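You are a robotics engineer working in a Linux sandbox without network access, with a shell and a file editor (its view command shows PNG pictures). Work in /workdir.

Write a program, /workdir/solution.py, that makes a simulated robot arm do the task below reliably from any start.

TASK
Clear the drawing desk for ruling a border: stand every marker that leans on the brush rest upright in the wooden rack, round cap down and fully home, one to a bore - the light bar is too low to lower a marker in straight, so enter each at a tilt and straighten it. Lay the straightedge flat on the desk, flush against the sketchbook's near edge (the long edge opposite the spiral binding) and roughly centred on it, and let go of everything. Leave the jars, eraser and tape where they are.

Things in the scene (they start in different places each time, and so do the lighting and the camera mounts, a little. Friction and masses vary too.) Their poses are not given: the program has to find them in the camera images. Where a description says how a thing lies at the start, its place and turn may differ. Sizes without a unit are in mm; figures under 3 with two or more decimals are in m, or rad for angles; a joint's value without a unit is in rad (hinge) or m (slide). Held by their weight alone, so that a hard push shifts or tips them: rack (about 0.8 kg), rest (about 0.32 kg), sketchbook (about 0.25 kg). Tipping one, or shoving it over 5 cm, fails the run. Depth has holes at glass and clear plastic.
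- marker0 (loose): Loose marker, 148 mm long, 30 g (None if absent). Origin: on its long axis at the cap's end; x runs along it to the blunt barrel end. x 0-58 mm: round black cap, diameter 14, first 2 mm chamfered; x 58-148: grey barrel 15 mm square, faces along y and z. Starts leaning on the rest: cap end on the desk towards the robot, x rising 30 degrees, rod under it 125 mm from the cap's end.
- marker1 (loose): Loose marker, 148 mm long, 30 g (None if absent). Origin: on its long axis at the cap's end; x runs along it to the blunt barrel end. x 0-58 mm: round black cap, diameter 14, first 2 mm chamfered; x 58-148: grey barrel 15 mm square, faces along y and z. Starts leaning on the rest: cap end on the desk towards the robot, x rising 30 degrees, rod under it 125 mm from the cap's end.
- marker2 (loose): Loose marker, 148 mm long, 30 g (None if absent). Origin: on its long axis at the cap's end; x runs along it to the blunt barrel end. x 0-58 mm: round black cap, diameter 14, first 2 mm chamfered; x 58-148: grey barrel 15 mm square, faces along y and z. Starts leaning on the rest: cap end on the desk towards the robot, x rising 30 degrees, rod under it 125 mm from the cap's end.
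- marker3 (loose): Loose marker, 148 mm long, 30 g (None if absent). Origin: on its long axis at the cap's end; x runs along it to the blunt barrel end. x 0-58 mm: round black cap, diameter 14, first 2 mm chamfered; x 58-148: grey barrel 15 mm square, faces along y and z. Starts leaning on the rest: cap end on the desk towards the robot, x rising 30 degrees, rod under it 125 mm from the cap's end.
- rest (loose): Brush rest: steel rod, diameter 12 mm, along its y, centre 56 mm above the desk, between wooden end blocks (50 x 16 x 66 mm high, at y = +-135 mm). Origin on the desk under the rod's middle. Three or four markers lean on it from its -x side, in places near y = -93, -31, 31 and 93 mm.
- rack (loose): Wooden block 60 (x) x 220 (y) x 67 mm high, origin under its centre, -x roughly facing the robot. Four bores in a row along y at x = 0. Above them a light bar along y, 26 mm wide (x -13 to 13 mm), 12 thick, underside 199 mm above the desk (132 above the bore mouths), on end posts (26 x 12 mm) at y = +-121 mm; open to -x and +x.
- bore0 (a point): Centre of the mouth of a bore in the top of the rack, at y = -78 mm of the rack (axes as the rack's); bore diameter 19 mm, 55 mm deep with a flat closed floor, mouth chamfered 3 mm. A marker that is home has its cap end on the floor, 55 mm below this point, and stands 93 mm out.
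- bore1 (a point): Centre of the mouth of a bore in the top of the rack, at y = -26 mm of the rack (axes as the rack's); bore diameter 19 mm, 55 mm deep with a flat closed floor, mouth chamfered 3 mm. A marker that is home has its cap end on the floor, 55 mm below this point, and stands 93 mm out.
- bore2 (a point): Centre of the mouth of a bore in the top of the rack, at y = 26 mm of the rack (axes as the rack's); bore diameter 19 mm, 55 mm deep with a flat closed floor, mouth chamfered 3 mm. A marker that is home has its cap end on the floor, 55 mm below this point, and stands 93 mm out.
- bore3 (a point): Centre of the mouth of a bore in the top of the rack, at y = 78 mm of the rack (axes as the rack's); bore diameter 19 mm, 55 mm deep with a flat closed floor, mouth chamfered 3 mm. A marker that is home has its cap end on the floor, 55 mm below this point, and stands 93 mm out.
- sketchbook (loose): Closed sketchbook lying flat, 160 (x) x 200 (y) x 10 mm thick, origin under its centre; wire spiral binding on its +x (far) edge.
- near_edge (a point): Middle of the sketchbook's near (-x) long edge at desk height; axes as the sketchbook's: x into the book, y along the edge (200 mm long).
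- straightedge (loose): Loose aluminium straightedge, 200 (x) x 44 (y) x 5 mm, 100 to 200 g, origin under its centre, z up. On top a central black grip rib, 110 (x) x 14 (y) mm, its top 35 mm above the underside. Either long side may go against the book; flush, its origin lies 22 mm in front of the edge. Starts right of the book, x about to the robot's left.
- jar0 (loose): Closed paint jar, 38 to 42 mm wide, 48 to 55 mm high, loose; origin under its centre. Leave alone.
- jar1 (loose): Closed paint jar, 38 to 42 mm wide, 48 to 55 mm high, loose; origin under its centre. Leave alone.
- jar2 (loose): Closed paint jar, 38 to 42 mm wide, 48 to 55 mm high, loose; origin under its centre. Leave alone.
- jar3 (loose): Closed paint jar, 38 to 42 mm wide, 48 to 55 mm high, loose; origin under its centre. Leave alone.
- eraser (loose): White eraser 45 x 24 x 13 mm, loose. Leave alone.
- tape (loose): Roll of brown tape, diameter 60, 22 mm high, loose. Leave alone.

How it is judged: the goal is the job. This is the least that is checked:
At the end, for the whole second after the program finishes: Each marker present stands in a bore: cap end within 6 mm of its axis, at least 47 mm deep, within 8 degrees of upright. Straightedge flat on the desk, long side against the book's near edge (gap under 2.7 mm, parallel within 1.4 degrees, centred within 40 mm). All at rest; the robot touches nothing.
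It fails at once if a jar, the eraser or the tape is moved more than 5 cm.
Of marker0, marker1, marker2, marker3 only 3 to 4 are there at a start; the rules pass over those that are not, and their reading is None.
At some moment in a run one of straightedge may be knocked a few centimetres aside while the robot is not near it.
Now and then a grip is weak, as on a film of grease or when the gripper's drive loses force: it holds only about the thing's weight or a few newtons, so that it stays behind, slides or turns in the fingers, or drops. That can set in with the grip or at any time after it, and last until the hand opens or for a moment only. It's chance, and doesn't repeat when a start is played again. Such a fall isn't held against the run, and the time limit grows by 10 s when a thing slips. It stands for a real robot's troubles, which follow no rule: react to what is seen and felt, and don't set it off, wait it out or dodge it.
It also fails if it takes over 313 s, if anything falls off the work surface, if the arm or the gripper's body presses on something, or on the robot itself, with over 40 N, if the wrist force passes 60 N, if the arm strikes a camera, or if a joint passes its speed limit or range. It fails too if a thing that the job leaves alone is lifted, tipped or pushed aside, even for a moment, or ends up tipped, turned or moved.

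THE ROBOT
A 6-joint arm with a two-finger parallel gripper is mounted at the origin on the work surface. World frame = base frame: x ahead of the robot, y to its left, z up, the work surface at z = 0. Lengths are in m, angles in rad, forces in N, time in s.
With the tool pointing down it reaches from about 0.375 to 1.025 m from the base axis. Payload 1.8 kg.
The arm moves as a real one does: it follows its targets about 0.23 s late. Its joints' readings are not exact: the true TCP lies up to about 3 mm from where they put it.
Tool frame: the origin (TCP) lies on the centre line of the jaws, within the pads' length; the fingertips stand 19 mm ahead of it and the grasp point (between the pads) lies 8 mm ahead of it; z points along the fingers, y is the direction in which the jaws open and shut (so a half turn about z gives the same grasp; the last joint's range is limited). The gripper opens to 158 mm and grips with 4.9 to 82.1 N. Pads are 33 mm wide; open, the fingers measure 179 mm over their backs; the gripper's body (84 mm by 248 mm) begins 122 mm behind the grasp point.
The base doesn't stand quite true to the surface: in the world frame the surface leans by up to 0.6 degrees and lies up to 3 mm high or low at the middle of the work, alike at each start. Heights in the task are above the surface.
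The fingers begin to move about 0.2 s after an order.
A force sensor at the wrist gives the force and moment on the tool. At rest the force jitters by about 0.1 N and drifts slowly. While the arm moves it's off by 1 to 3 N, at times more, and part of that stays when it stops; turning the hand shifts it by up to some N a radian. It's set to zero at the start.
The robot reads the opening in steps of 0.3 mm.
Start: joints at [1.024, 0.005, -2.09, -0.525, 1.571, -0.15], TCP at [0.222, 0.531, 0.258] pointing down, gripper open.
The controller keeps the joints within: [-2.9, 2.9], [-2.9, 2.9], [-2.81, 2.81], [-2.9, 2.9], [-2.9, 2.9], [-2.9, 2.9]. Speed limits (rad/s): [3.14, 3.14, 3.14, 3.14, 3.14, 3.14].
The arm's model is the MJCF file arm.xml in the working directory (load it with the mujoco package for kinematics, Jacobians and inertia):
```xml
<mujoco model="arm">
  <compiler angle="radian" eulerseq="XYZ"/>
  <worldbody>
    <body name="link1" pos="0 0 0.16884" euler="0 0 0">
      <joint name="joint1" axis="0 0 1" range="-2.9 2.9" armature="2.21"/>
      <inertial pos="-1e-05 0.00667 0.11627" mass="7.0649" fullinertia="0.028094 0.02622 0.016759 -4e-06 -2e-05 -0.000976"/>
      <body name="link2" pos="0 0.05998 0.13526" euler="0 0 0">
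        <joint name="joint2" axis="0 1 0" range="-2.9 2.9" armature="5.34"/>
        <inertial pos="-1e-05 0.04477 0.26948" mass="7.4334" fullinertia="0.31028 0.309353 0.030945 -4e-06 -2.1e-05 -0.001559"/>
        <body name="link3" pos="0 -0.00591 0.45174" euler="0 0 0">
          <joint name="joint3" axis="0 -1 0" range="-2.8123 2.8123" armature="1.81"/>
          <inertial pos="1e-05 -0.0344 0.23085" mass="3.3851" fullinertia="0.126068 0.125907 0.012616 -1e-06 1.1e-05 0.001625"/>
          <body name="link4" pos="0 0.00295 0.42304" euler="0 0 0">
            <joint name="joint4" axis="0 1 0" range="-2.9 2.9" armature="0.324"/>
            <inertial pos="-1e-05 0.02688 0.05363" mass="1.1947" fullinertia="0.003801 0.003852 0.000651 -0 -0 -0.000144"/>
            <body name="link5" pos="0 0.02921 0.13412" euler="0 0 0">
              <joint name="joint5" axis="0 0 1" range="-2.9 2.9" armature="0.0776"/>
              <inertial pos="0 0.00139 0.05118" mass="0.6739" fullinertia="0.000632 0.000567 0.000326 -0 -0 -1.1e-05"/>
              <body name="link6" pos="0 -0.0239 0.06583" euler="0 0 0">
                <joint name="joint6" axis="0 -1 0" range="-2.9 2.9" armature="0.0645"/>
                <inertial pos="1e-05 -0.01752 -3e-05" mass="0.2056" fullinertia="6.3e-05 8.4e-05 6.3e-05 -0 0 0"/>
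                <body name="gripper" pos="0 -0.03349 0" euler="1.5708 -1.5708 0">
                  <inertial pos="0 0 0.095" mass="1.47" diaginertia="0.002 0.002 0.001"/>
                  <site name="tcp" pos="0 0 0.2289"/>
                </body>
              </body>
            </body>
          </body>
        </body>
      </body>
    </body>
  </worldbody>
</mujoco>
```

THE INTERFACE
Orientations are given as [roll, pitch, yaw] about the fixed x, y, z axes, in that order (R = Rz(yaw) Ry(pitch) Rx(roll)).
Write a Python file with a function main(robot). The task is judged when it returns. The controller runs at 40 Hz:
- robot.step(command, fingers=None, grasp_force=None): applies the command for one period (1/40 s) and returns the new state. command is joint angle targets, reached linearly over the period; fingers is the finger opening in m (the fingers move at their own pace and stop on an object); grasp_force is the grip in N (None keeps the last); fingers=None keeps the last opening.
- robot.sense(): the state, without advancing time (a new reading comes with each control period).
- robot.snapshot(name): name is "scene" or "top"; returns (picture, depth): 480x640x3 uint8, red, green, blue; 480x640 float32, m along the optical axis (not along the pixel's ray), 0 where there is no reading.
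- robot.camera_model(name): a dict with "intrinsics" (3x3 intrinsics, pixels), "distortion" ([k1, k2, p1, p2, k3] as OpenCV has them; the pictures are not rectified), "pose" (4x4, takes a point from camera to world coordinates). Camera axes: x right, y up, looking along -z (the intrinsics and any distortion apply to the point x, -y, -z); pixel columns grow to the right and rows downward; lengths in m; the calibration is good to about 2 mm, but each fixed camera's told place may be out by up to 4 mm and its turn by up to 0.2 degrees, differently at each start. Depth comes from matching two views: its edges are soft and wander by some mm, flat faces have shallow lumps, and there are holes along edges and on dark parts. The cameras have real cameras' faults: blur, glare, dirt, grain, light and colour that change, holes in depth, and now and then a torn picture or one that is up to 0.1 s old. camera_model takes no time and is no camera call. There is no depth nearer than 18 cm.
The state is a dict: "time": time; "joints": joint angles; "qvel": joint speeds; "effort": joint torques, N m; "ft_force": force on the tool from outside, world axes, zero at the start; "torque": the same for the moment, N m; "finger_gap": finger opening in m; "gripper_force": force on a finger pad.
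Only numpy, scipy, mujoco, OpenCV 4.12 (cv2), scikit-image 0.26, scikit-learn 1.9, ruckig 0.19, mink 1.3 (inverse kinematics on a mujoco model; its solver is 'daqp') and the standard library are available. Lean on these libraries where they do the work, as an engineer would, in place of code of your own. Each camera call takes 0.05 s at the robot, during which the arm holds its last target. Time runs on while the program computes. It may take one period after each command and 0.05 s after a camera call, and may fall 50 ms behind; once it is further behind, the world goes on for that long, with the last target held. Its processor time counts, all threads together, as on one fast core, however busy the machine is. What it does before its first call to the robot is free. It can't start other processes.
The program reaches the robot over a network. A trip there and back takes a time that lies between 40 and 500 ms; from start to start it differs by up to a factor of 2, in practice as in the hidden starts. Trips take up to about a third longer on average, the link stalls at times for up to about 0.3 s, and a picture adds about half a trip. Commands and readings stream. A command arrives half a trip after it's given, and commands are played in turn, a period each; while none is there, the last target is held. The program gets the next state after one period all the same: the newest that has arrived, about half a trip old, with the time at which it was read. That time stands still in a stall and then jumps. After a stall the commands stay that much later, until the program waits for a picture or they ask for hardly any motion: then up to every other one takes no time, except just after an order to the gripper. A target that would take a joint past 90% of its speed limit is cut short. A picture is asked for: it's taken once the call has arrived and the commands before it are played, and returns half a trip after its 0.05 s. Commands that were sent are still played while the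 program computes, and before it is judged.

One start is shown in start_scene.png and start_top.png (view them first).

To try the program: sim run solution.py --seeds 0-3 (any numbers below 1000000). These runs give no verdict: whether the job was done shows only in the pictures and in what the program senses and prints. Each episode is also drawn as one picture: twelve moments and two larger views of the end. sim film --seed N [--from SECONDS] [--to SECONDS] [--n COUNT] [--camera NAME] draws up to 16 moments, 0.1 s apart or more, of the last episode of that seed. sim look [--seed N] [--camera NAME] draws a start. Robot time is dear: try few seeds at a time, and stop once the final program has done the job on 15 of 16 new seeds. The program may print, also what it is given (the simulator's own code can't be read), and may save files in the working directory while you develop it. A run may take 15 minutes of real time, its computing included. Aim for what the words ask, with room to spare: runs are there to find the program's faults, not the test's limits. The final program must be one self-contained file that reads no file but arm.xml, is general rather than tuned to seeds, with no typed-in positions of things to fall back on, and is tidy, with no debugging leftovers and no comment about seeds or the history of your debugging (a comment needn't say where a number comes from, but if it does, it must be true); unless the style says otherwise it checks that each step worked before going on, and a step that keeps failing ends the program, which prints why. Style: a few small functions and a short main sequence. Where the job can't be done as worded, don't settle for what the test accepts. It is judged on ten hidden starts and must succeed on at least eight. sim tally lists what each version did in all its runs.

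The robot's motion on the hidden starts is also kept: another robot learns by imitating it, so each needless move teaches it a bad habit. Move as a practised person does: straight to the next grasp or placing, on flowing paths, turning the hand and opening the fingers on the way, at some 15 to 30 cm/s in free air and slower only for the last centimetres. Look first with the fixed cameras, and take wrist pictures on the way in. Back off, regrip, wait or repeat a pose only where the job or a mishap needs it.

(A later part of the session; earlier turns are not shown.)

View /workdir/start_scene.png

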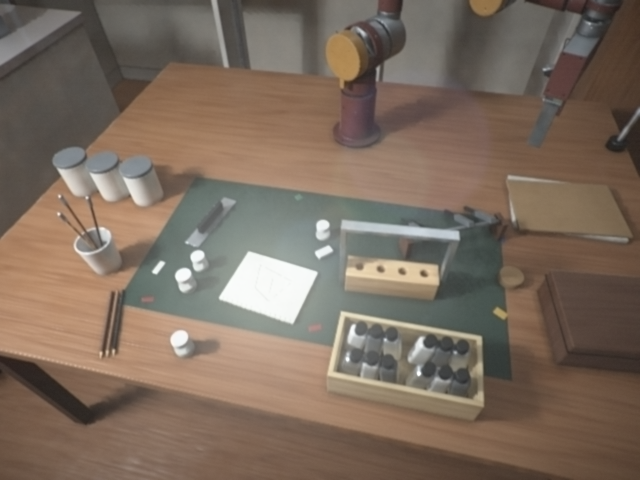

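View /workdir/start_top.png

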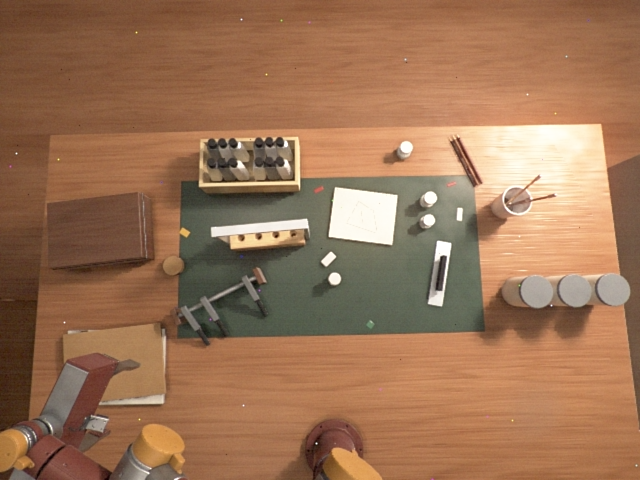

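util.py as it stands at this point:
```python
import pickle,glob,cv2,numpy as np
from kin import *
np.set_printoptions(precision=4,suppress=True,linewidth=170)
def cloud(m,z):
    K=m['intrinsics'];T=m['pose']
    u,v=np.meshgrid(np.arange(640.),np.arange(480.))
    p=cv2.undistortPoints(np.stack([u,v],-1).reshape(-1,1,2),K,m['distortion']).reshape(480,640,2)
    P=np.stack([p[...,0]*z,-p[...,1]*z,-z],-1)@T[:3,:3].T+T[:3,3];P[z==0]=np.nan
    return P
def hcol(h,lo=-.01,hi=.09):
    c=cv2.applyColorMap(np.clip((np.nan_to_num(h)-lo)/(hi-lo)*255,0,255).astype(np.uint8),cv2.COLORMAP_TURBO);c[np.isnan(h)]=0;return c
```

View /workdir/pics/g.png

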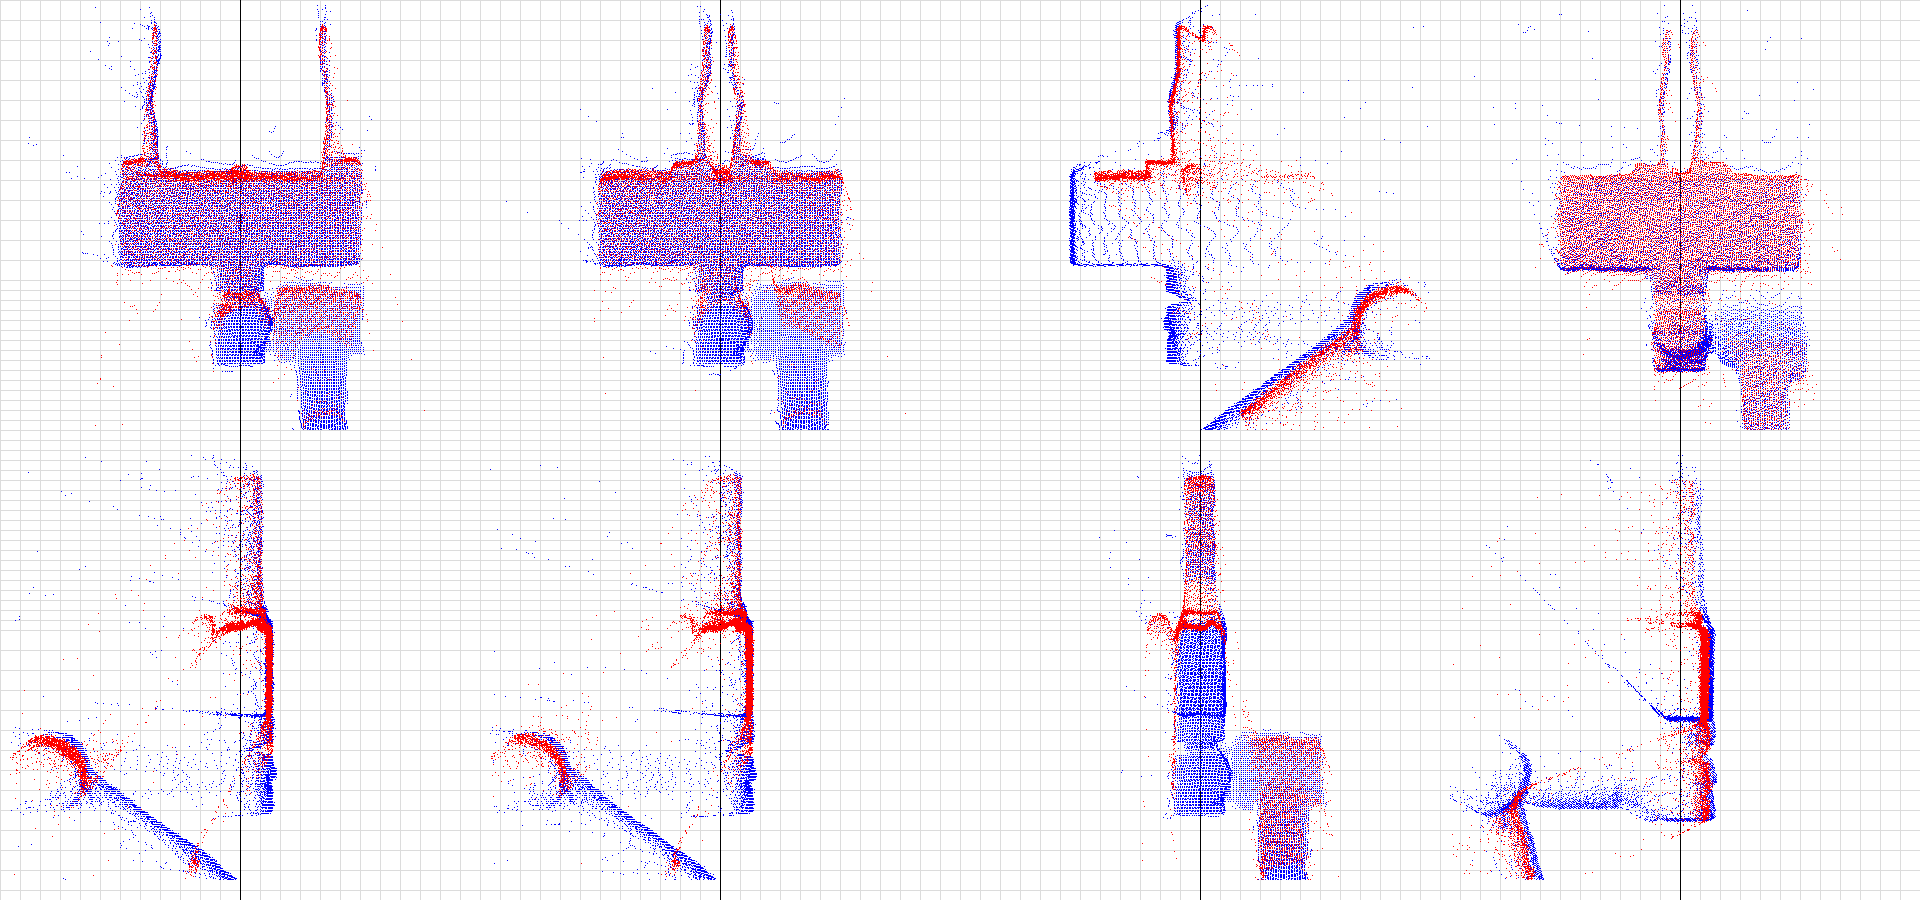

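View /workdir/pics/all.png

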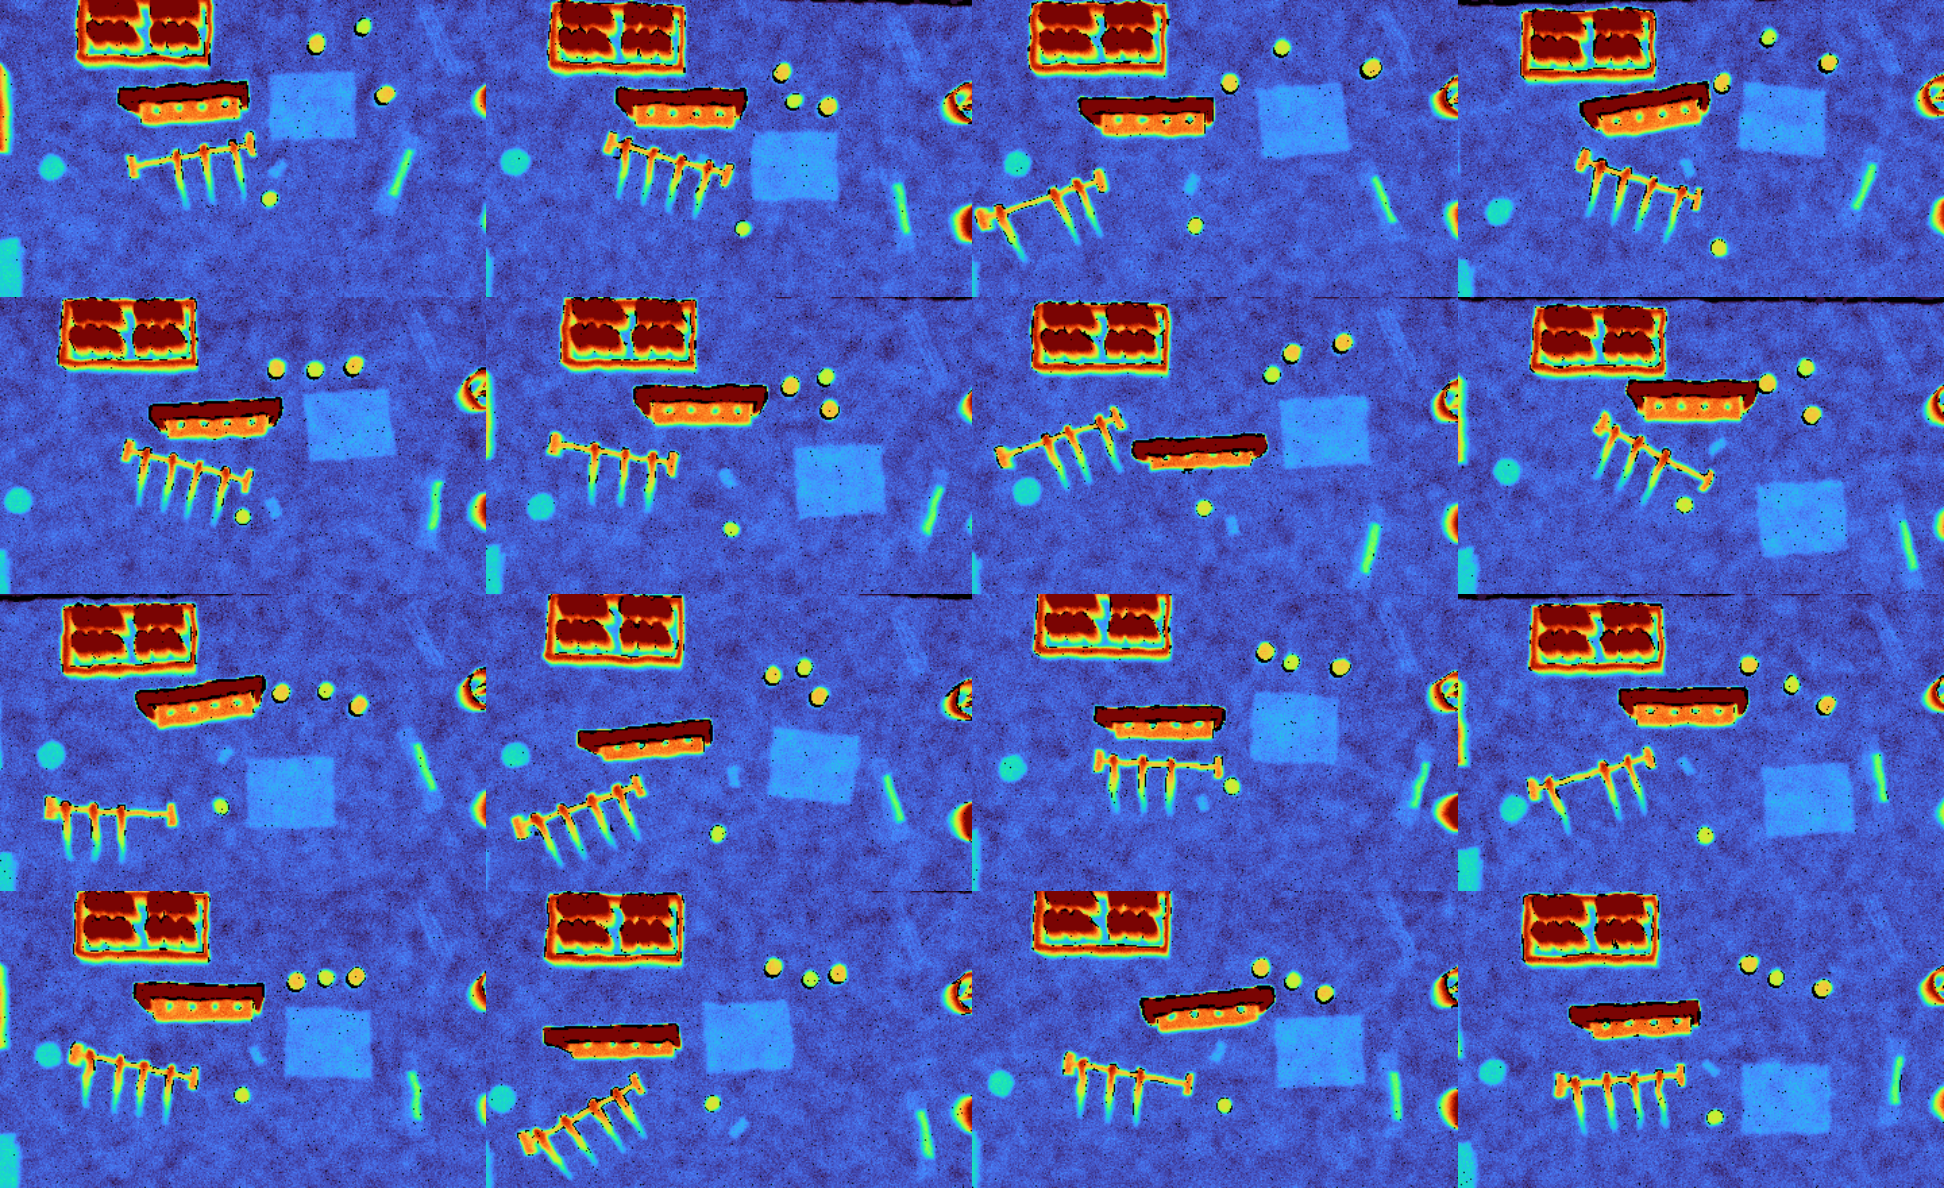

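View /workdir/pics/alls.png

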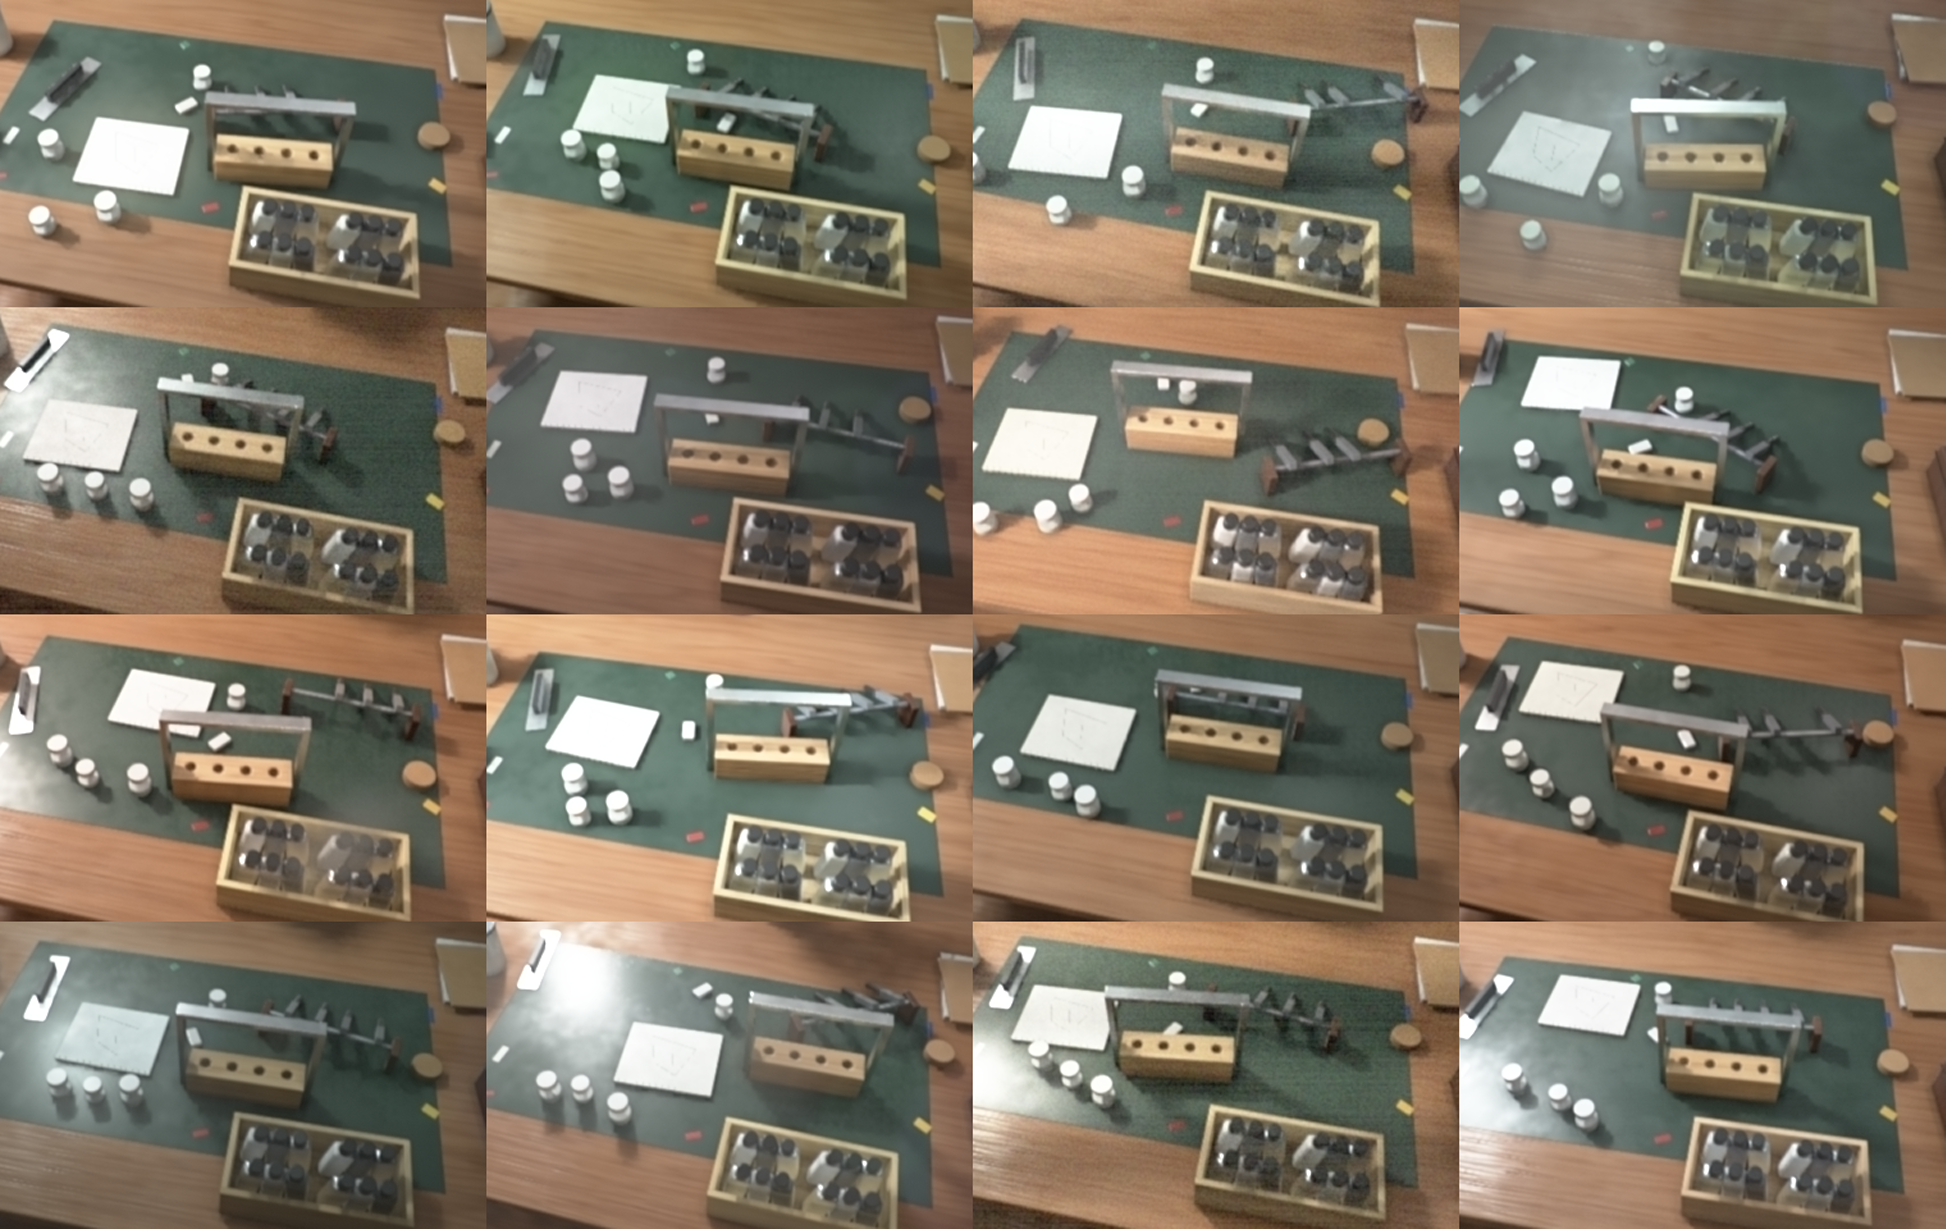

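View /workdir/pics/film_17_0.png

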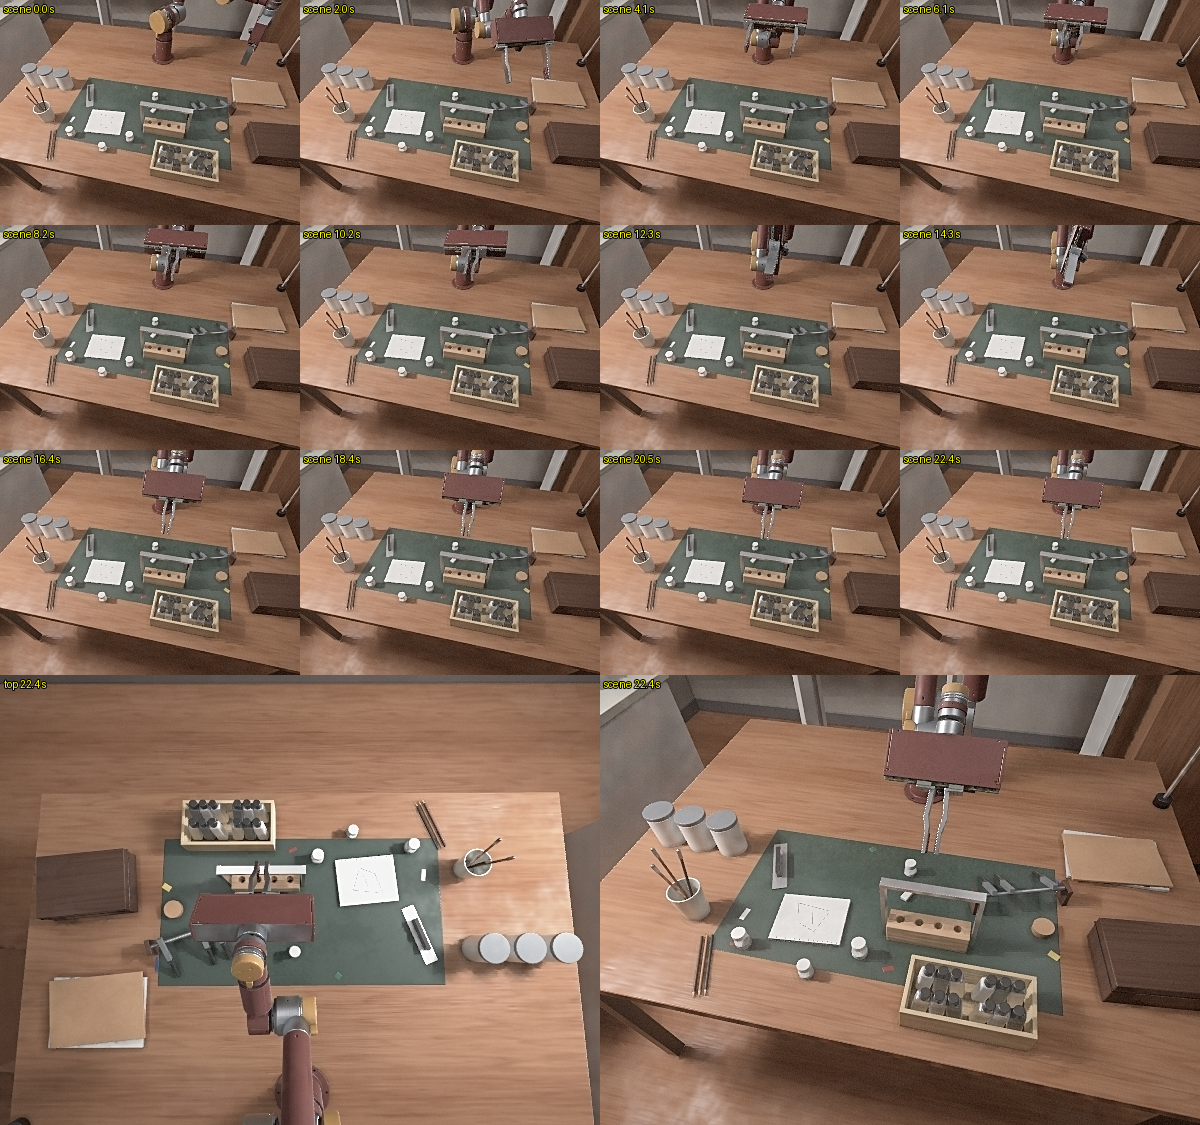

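```bash
cd /workdir; cat > a2.py <<'E'
from util import *
log,shots,mt,ms=pickle.load(open('data/probe.pkl','rb'))
for i in list(range(520,580,6))+list(range(576,680,6)):
    c,s=log[i];print(i,round(s['time'],3),(s['joints']-c)*1000,s['effort'].round(1))
print(log[560][0])
for i in (0,2,4,5):
  s,t,sc=shots[i];p,R=fk(s['joints'])
  for m,zs in((mt,t),(ms,sc)):
    for _,z in zs:
        L=(cloud(m,z).reshape(-1,3)-p)@R*1000
        a=L[(abs(L[:,1])<110)&(L[:,2]<-150)&(L[:,2]>-210)&(abs(L[:,0]-28)<12)]
        b=L[(abs(L[:,1])<110)&(abs(L[:,1])>45)&(abs(L[:,2]+226)<10)&(abs(L[:,0])<15)]
        print(i,len(a),np.median(a[:,0]).round(1),len(b),np.median(b[:,2]).round(1) if len(b) else 0)
d=pickle.load(open(sorted(glob.glob('data/g_*'))[0],'rb'))
o=[hcol(cloud(d['top_m'],d['top'][i][1])[130:350,150:510,2],-.015,.02) for i in range(4)]
cv2.imwrite('pics/t.png',cv2.resize(np.vstack([np.hstack(o[:2]),np.hstack(o[2:])]),None,fx=2,fy=2))
E
python a2.py
```

View /workdir/pics/t.png

```text
520 15.433 [  0.2745  11.2947  -1.1842 -28.5951  -3.75    55.0726] [ -9.1 -37.5  12.1  -2.4   0.7  -0.7]
526 15.583 [ 0.0878  5.9416 -1.6458 -9.9965 -2.2793 18.7621] [ -9.  -38.3  13.2  -2.4   0.6  -0.7]
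532 15.733 [ 0.0429  2.4384 -1.6461 -3.3628 -1.1353  5.786 ] [ -9.1 -37.7  15.1  -2.3   0.7  -0.7]
538 15.883 [ 0.0071  0.852  -1.6434 -1.1233 -0.5836  1.7162] [ -9.1 -37.8  16.9  -2.3   0.7  -0.7]
544 16.033 [-0.0275  0.2591 -1.6412 -0.3992 -0.303   0.4999] [ -9.1 -37.9  18.8  -2.3   0.7  -0.7]
550 16.183 [-0.0004  0.0732 -1.6504 -0.1483 -0.1612  0.1697] [ -9.  -38.   20.7  -2.3   0.7  -0.7]
556 16.333 [-0.0092  0.0105 -1.6596 -0.0556 -0.0733  0.0542] [ -9.  -38.   22.6  -2.3   0.7  -0.7]
562 16.483 [-0.0141 -0.0018 -1.6582 -0.0301 -0.0429  0.0177] [ -9.  -38.   24.5  -2.3   0.7  -0.7]
568 16.633 [-0.0089 -0.0172 -1.6392  0.0187 -0.0123  0.0069] [ -9.  -38.   25.3  -2.3   0.7  -0.7]
574 17.375 [-0.0039 -0.0924 -0.0015  0.1826 -0.0218 -0.0049] [ -9.  -38.1  24.9  -2.3   0.7  -0.8]
576 17.425 [-0.0281 -0.2969  0.0628  0.4514 -0.0271 -0.0045] [ -9.  -38.   24.9  -2.4   0.7  -0.7]
582 17.575 [-0.0166 -2.2353  0.5893  2.8708 -0.0286  0.0106] [ -9.  -37.   24.8  -2.4   0.7  -0.7]
588 17.725 [-0.0028 -6.6135  1.7156  8.395  -0.0202  0.008 ] [ -9.  -30.5  24.   -3.5   0.7  -0.7]
594 17.875 [ -0.0045 -13.6486   3.5395  17.2343  -0.0321   0.0008] [ -9.  -11.9  21.9  -6.6   0.7  -0.7]
600 18.025 [ -0.0425 -19.3362   6.0036  23.6359  -0.1208  -0.0074] [-9.  -9.3 17.5 -7.9  0.7 -0.7]
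606 18.175 [ -0.0192 -21.1796   8.8935  26.3528  -0.052   -0.0031] [ -9.  -10.3  11.   -8.    0.7  -0.7]
612 18.325 [ -0.0037 -22.0997   8.0942  28.3292   0.002    0.008 ] [ -9.  -10.9  11.8  -8.1   0.7  -0.7]
618 18.475 [ -0.0364 -22.0029   6.8288  28.2645  -0.0247   0.0063] [ -9.  -11.2  11.5  -8.    0.7  -0.7]
624 18.625 [ -0.0225 -20.3345   5.8775  26.1528  -0.0262   0.0065] [ -9.  -11.7  11.2  -8.    0.6  -0.7]
630 18.775 [ -0.0335 -17.0703   4.7986  21.9465  -0.0304   0.0054] [ -9.  -12.2  11.   -8.    0.7  -0.7]
636 18.925 [ -0.0274 -12.6512   3.5393  16.2905  -0.0124  -0.0015] [ -9.  -12.8  10.8  -8.    0.7  -0.7]
642 19.075 [-0.0126 -7.7974  2.2125 10.0929 -0.0243  0.0077] [ -9.  -13.1  10.7  -7.9   0.7  -0.7]
648 19.225 [-0.021  -3.6093  1.0667  4.7146 -0.0219  0.0021] [ -8.9 -13.4  10.6  -7.9   0.7  -0.7]
654 19.375 [-0.0224 -1.2681  0.4203  1.623  -0.0343  0.0149] [ -8.9 -13.4  10.5  -7.9   0.7  -0.7]
660 19.525 [-0.0177 -0.4362  0.1754  0.4564 -0.0246  0.0147] [ -8.9 -13.1  10.5  -7.9   0.7  -0.7]
666 19.675 [-0.001  -0.1641  0.088   0.1138 -0.0182  0.003 ] [ -8.9 -13.1  10.3  -7.9   0.7  -0.7]
672 19.825 [-0.013  -0.0871  0.0361  0.0114 -0.0366 -0.0027] [ -8.9 -13.1  10.4  -7.9   0.7  -0.8]
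678 19.975 [-0.0163 -0.0364  0.0108 -0.0195 -0.0261 -0.0067] [ -8.9 -13.   10.4  -7.9   0.8  -0.7]
[ 0.0307  0.13   -2.3781 -1.7224  1.5491  0.0217]
0 4922 29.3 84 -225.2
0 4895 29.3 85 -225.0
0 2300 29.1 0 0
0 2281 29.0 0 0
2 4912 29.3 73 -225.2
2 4923 29.2 81 -225.0
2 2311 29.2 0 0
2 2316 29.3 0 0
4 2535 30.8 864 -229.1
4 2537 31.3 843 -229.0
4 3797 25.4 3 -235.6
4 3793 25.5 0 0
5 2362 30.6 785 -229.0
5 2383 30.8 781 -229.1
5 3551 24.7 7 -235.2
5 3568 24.8 1 -235.6
```

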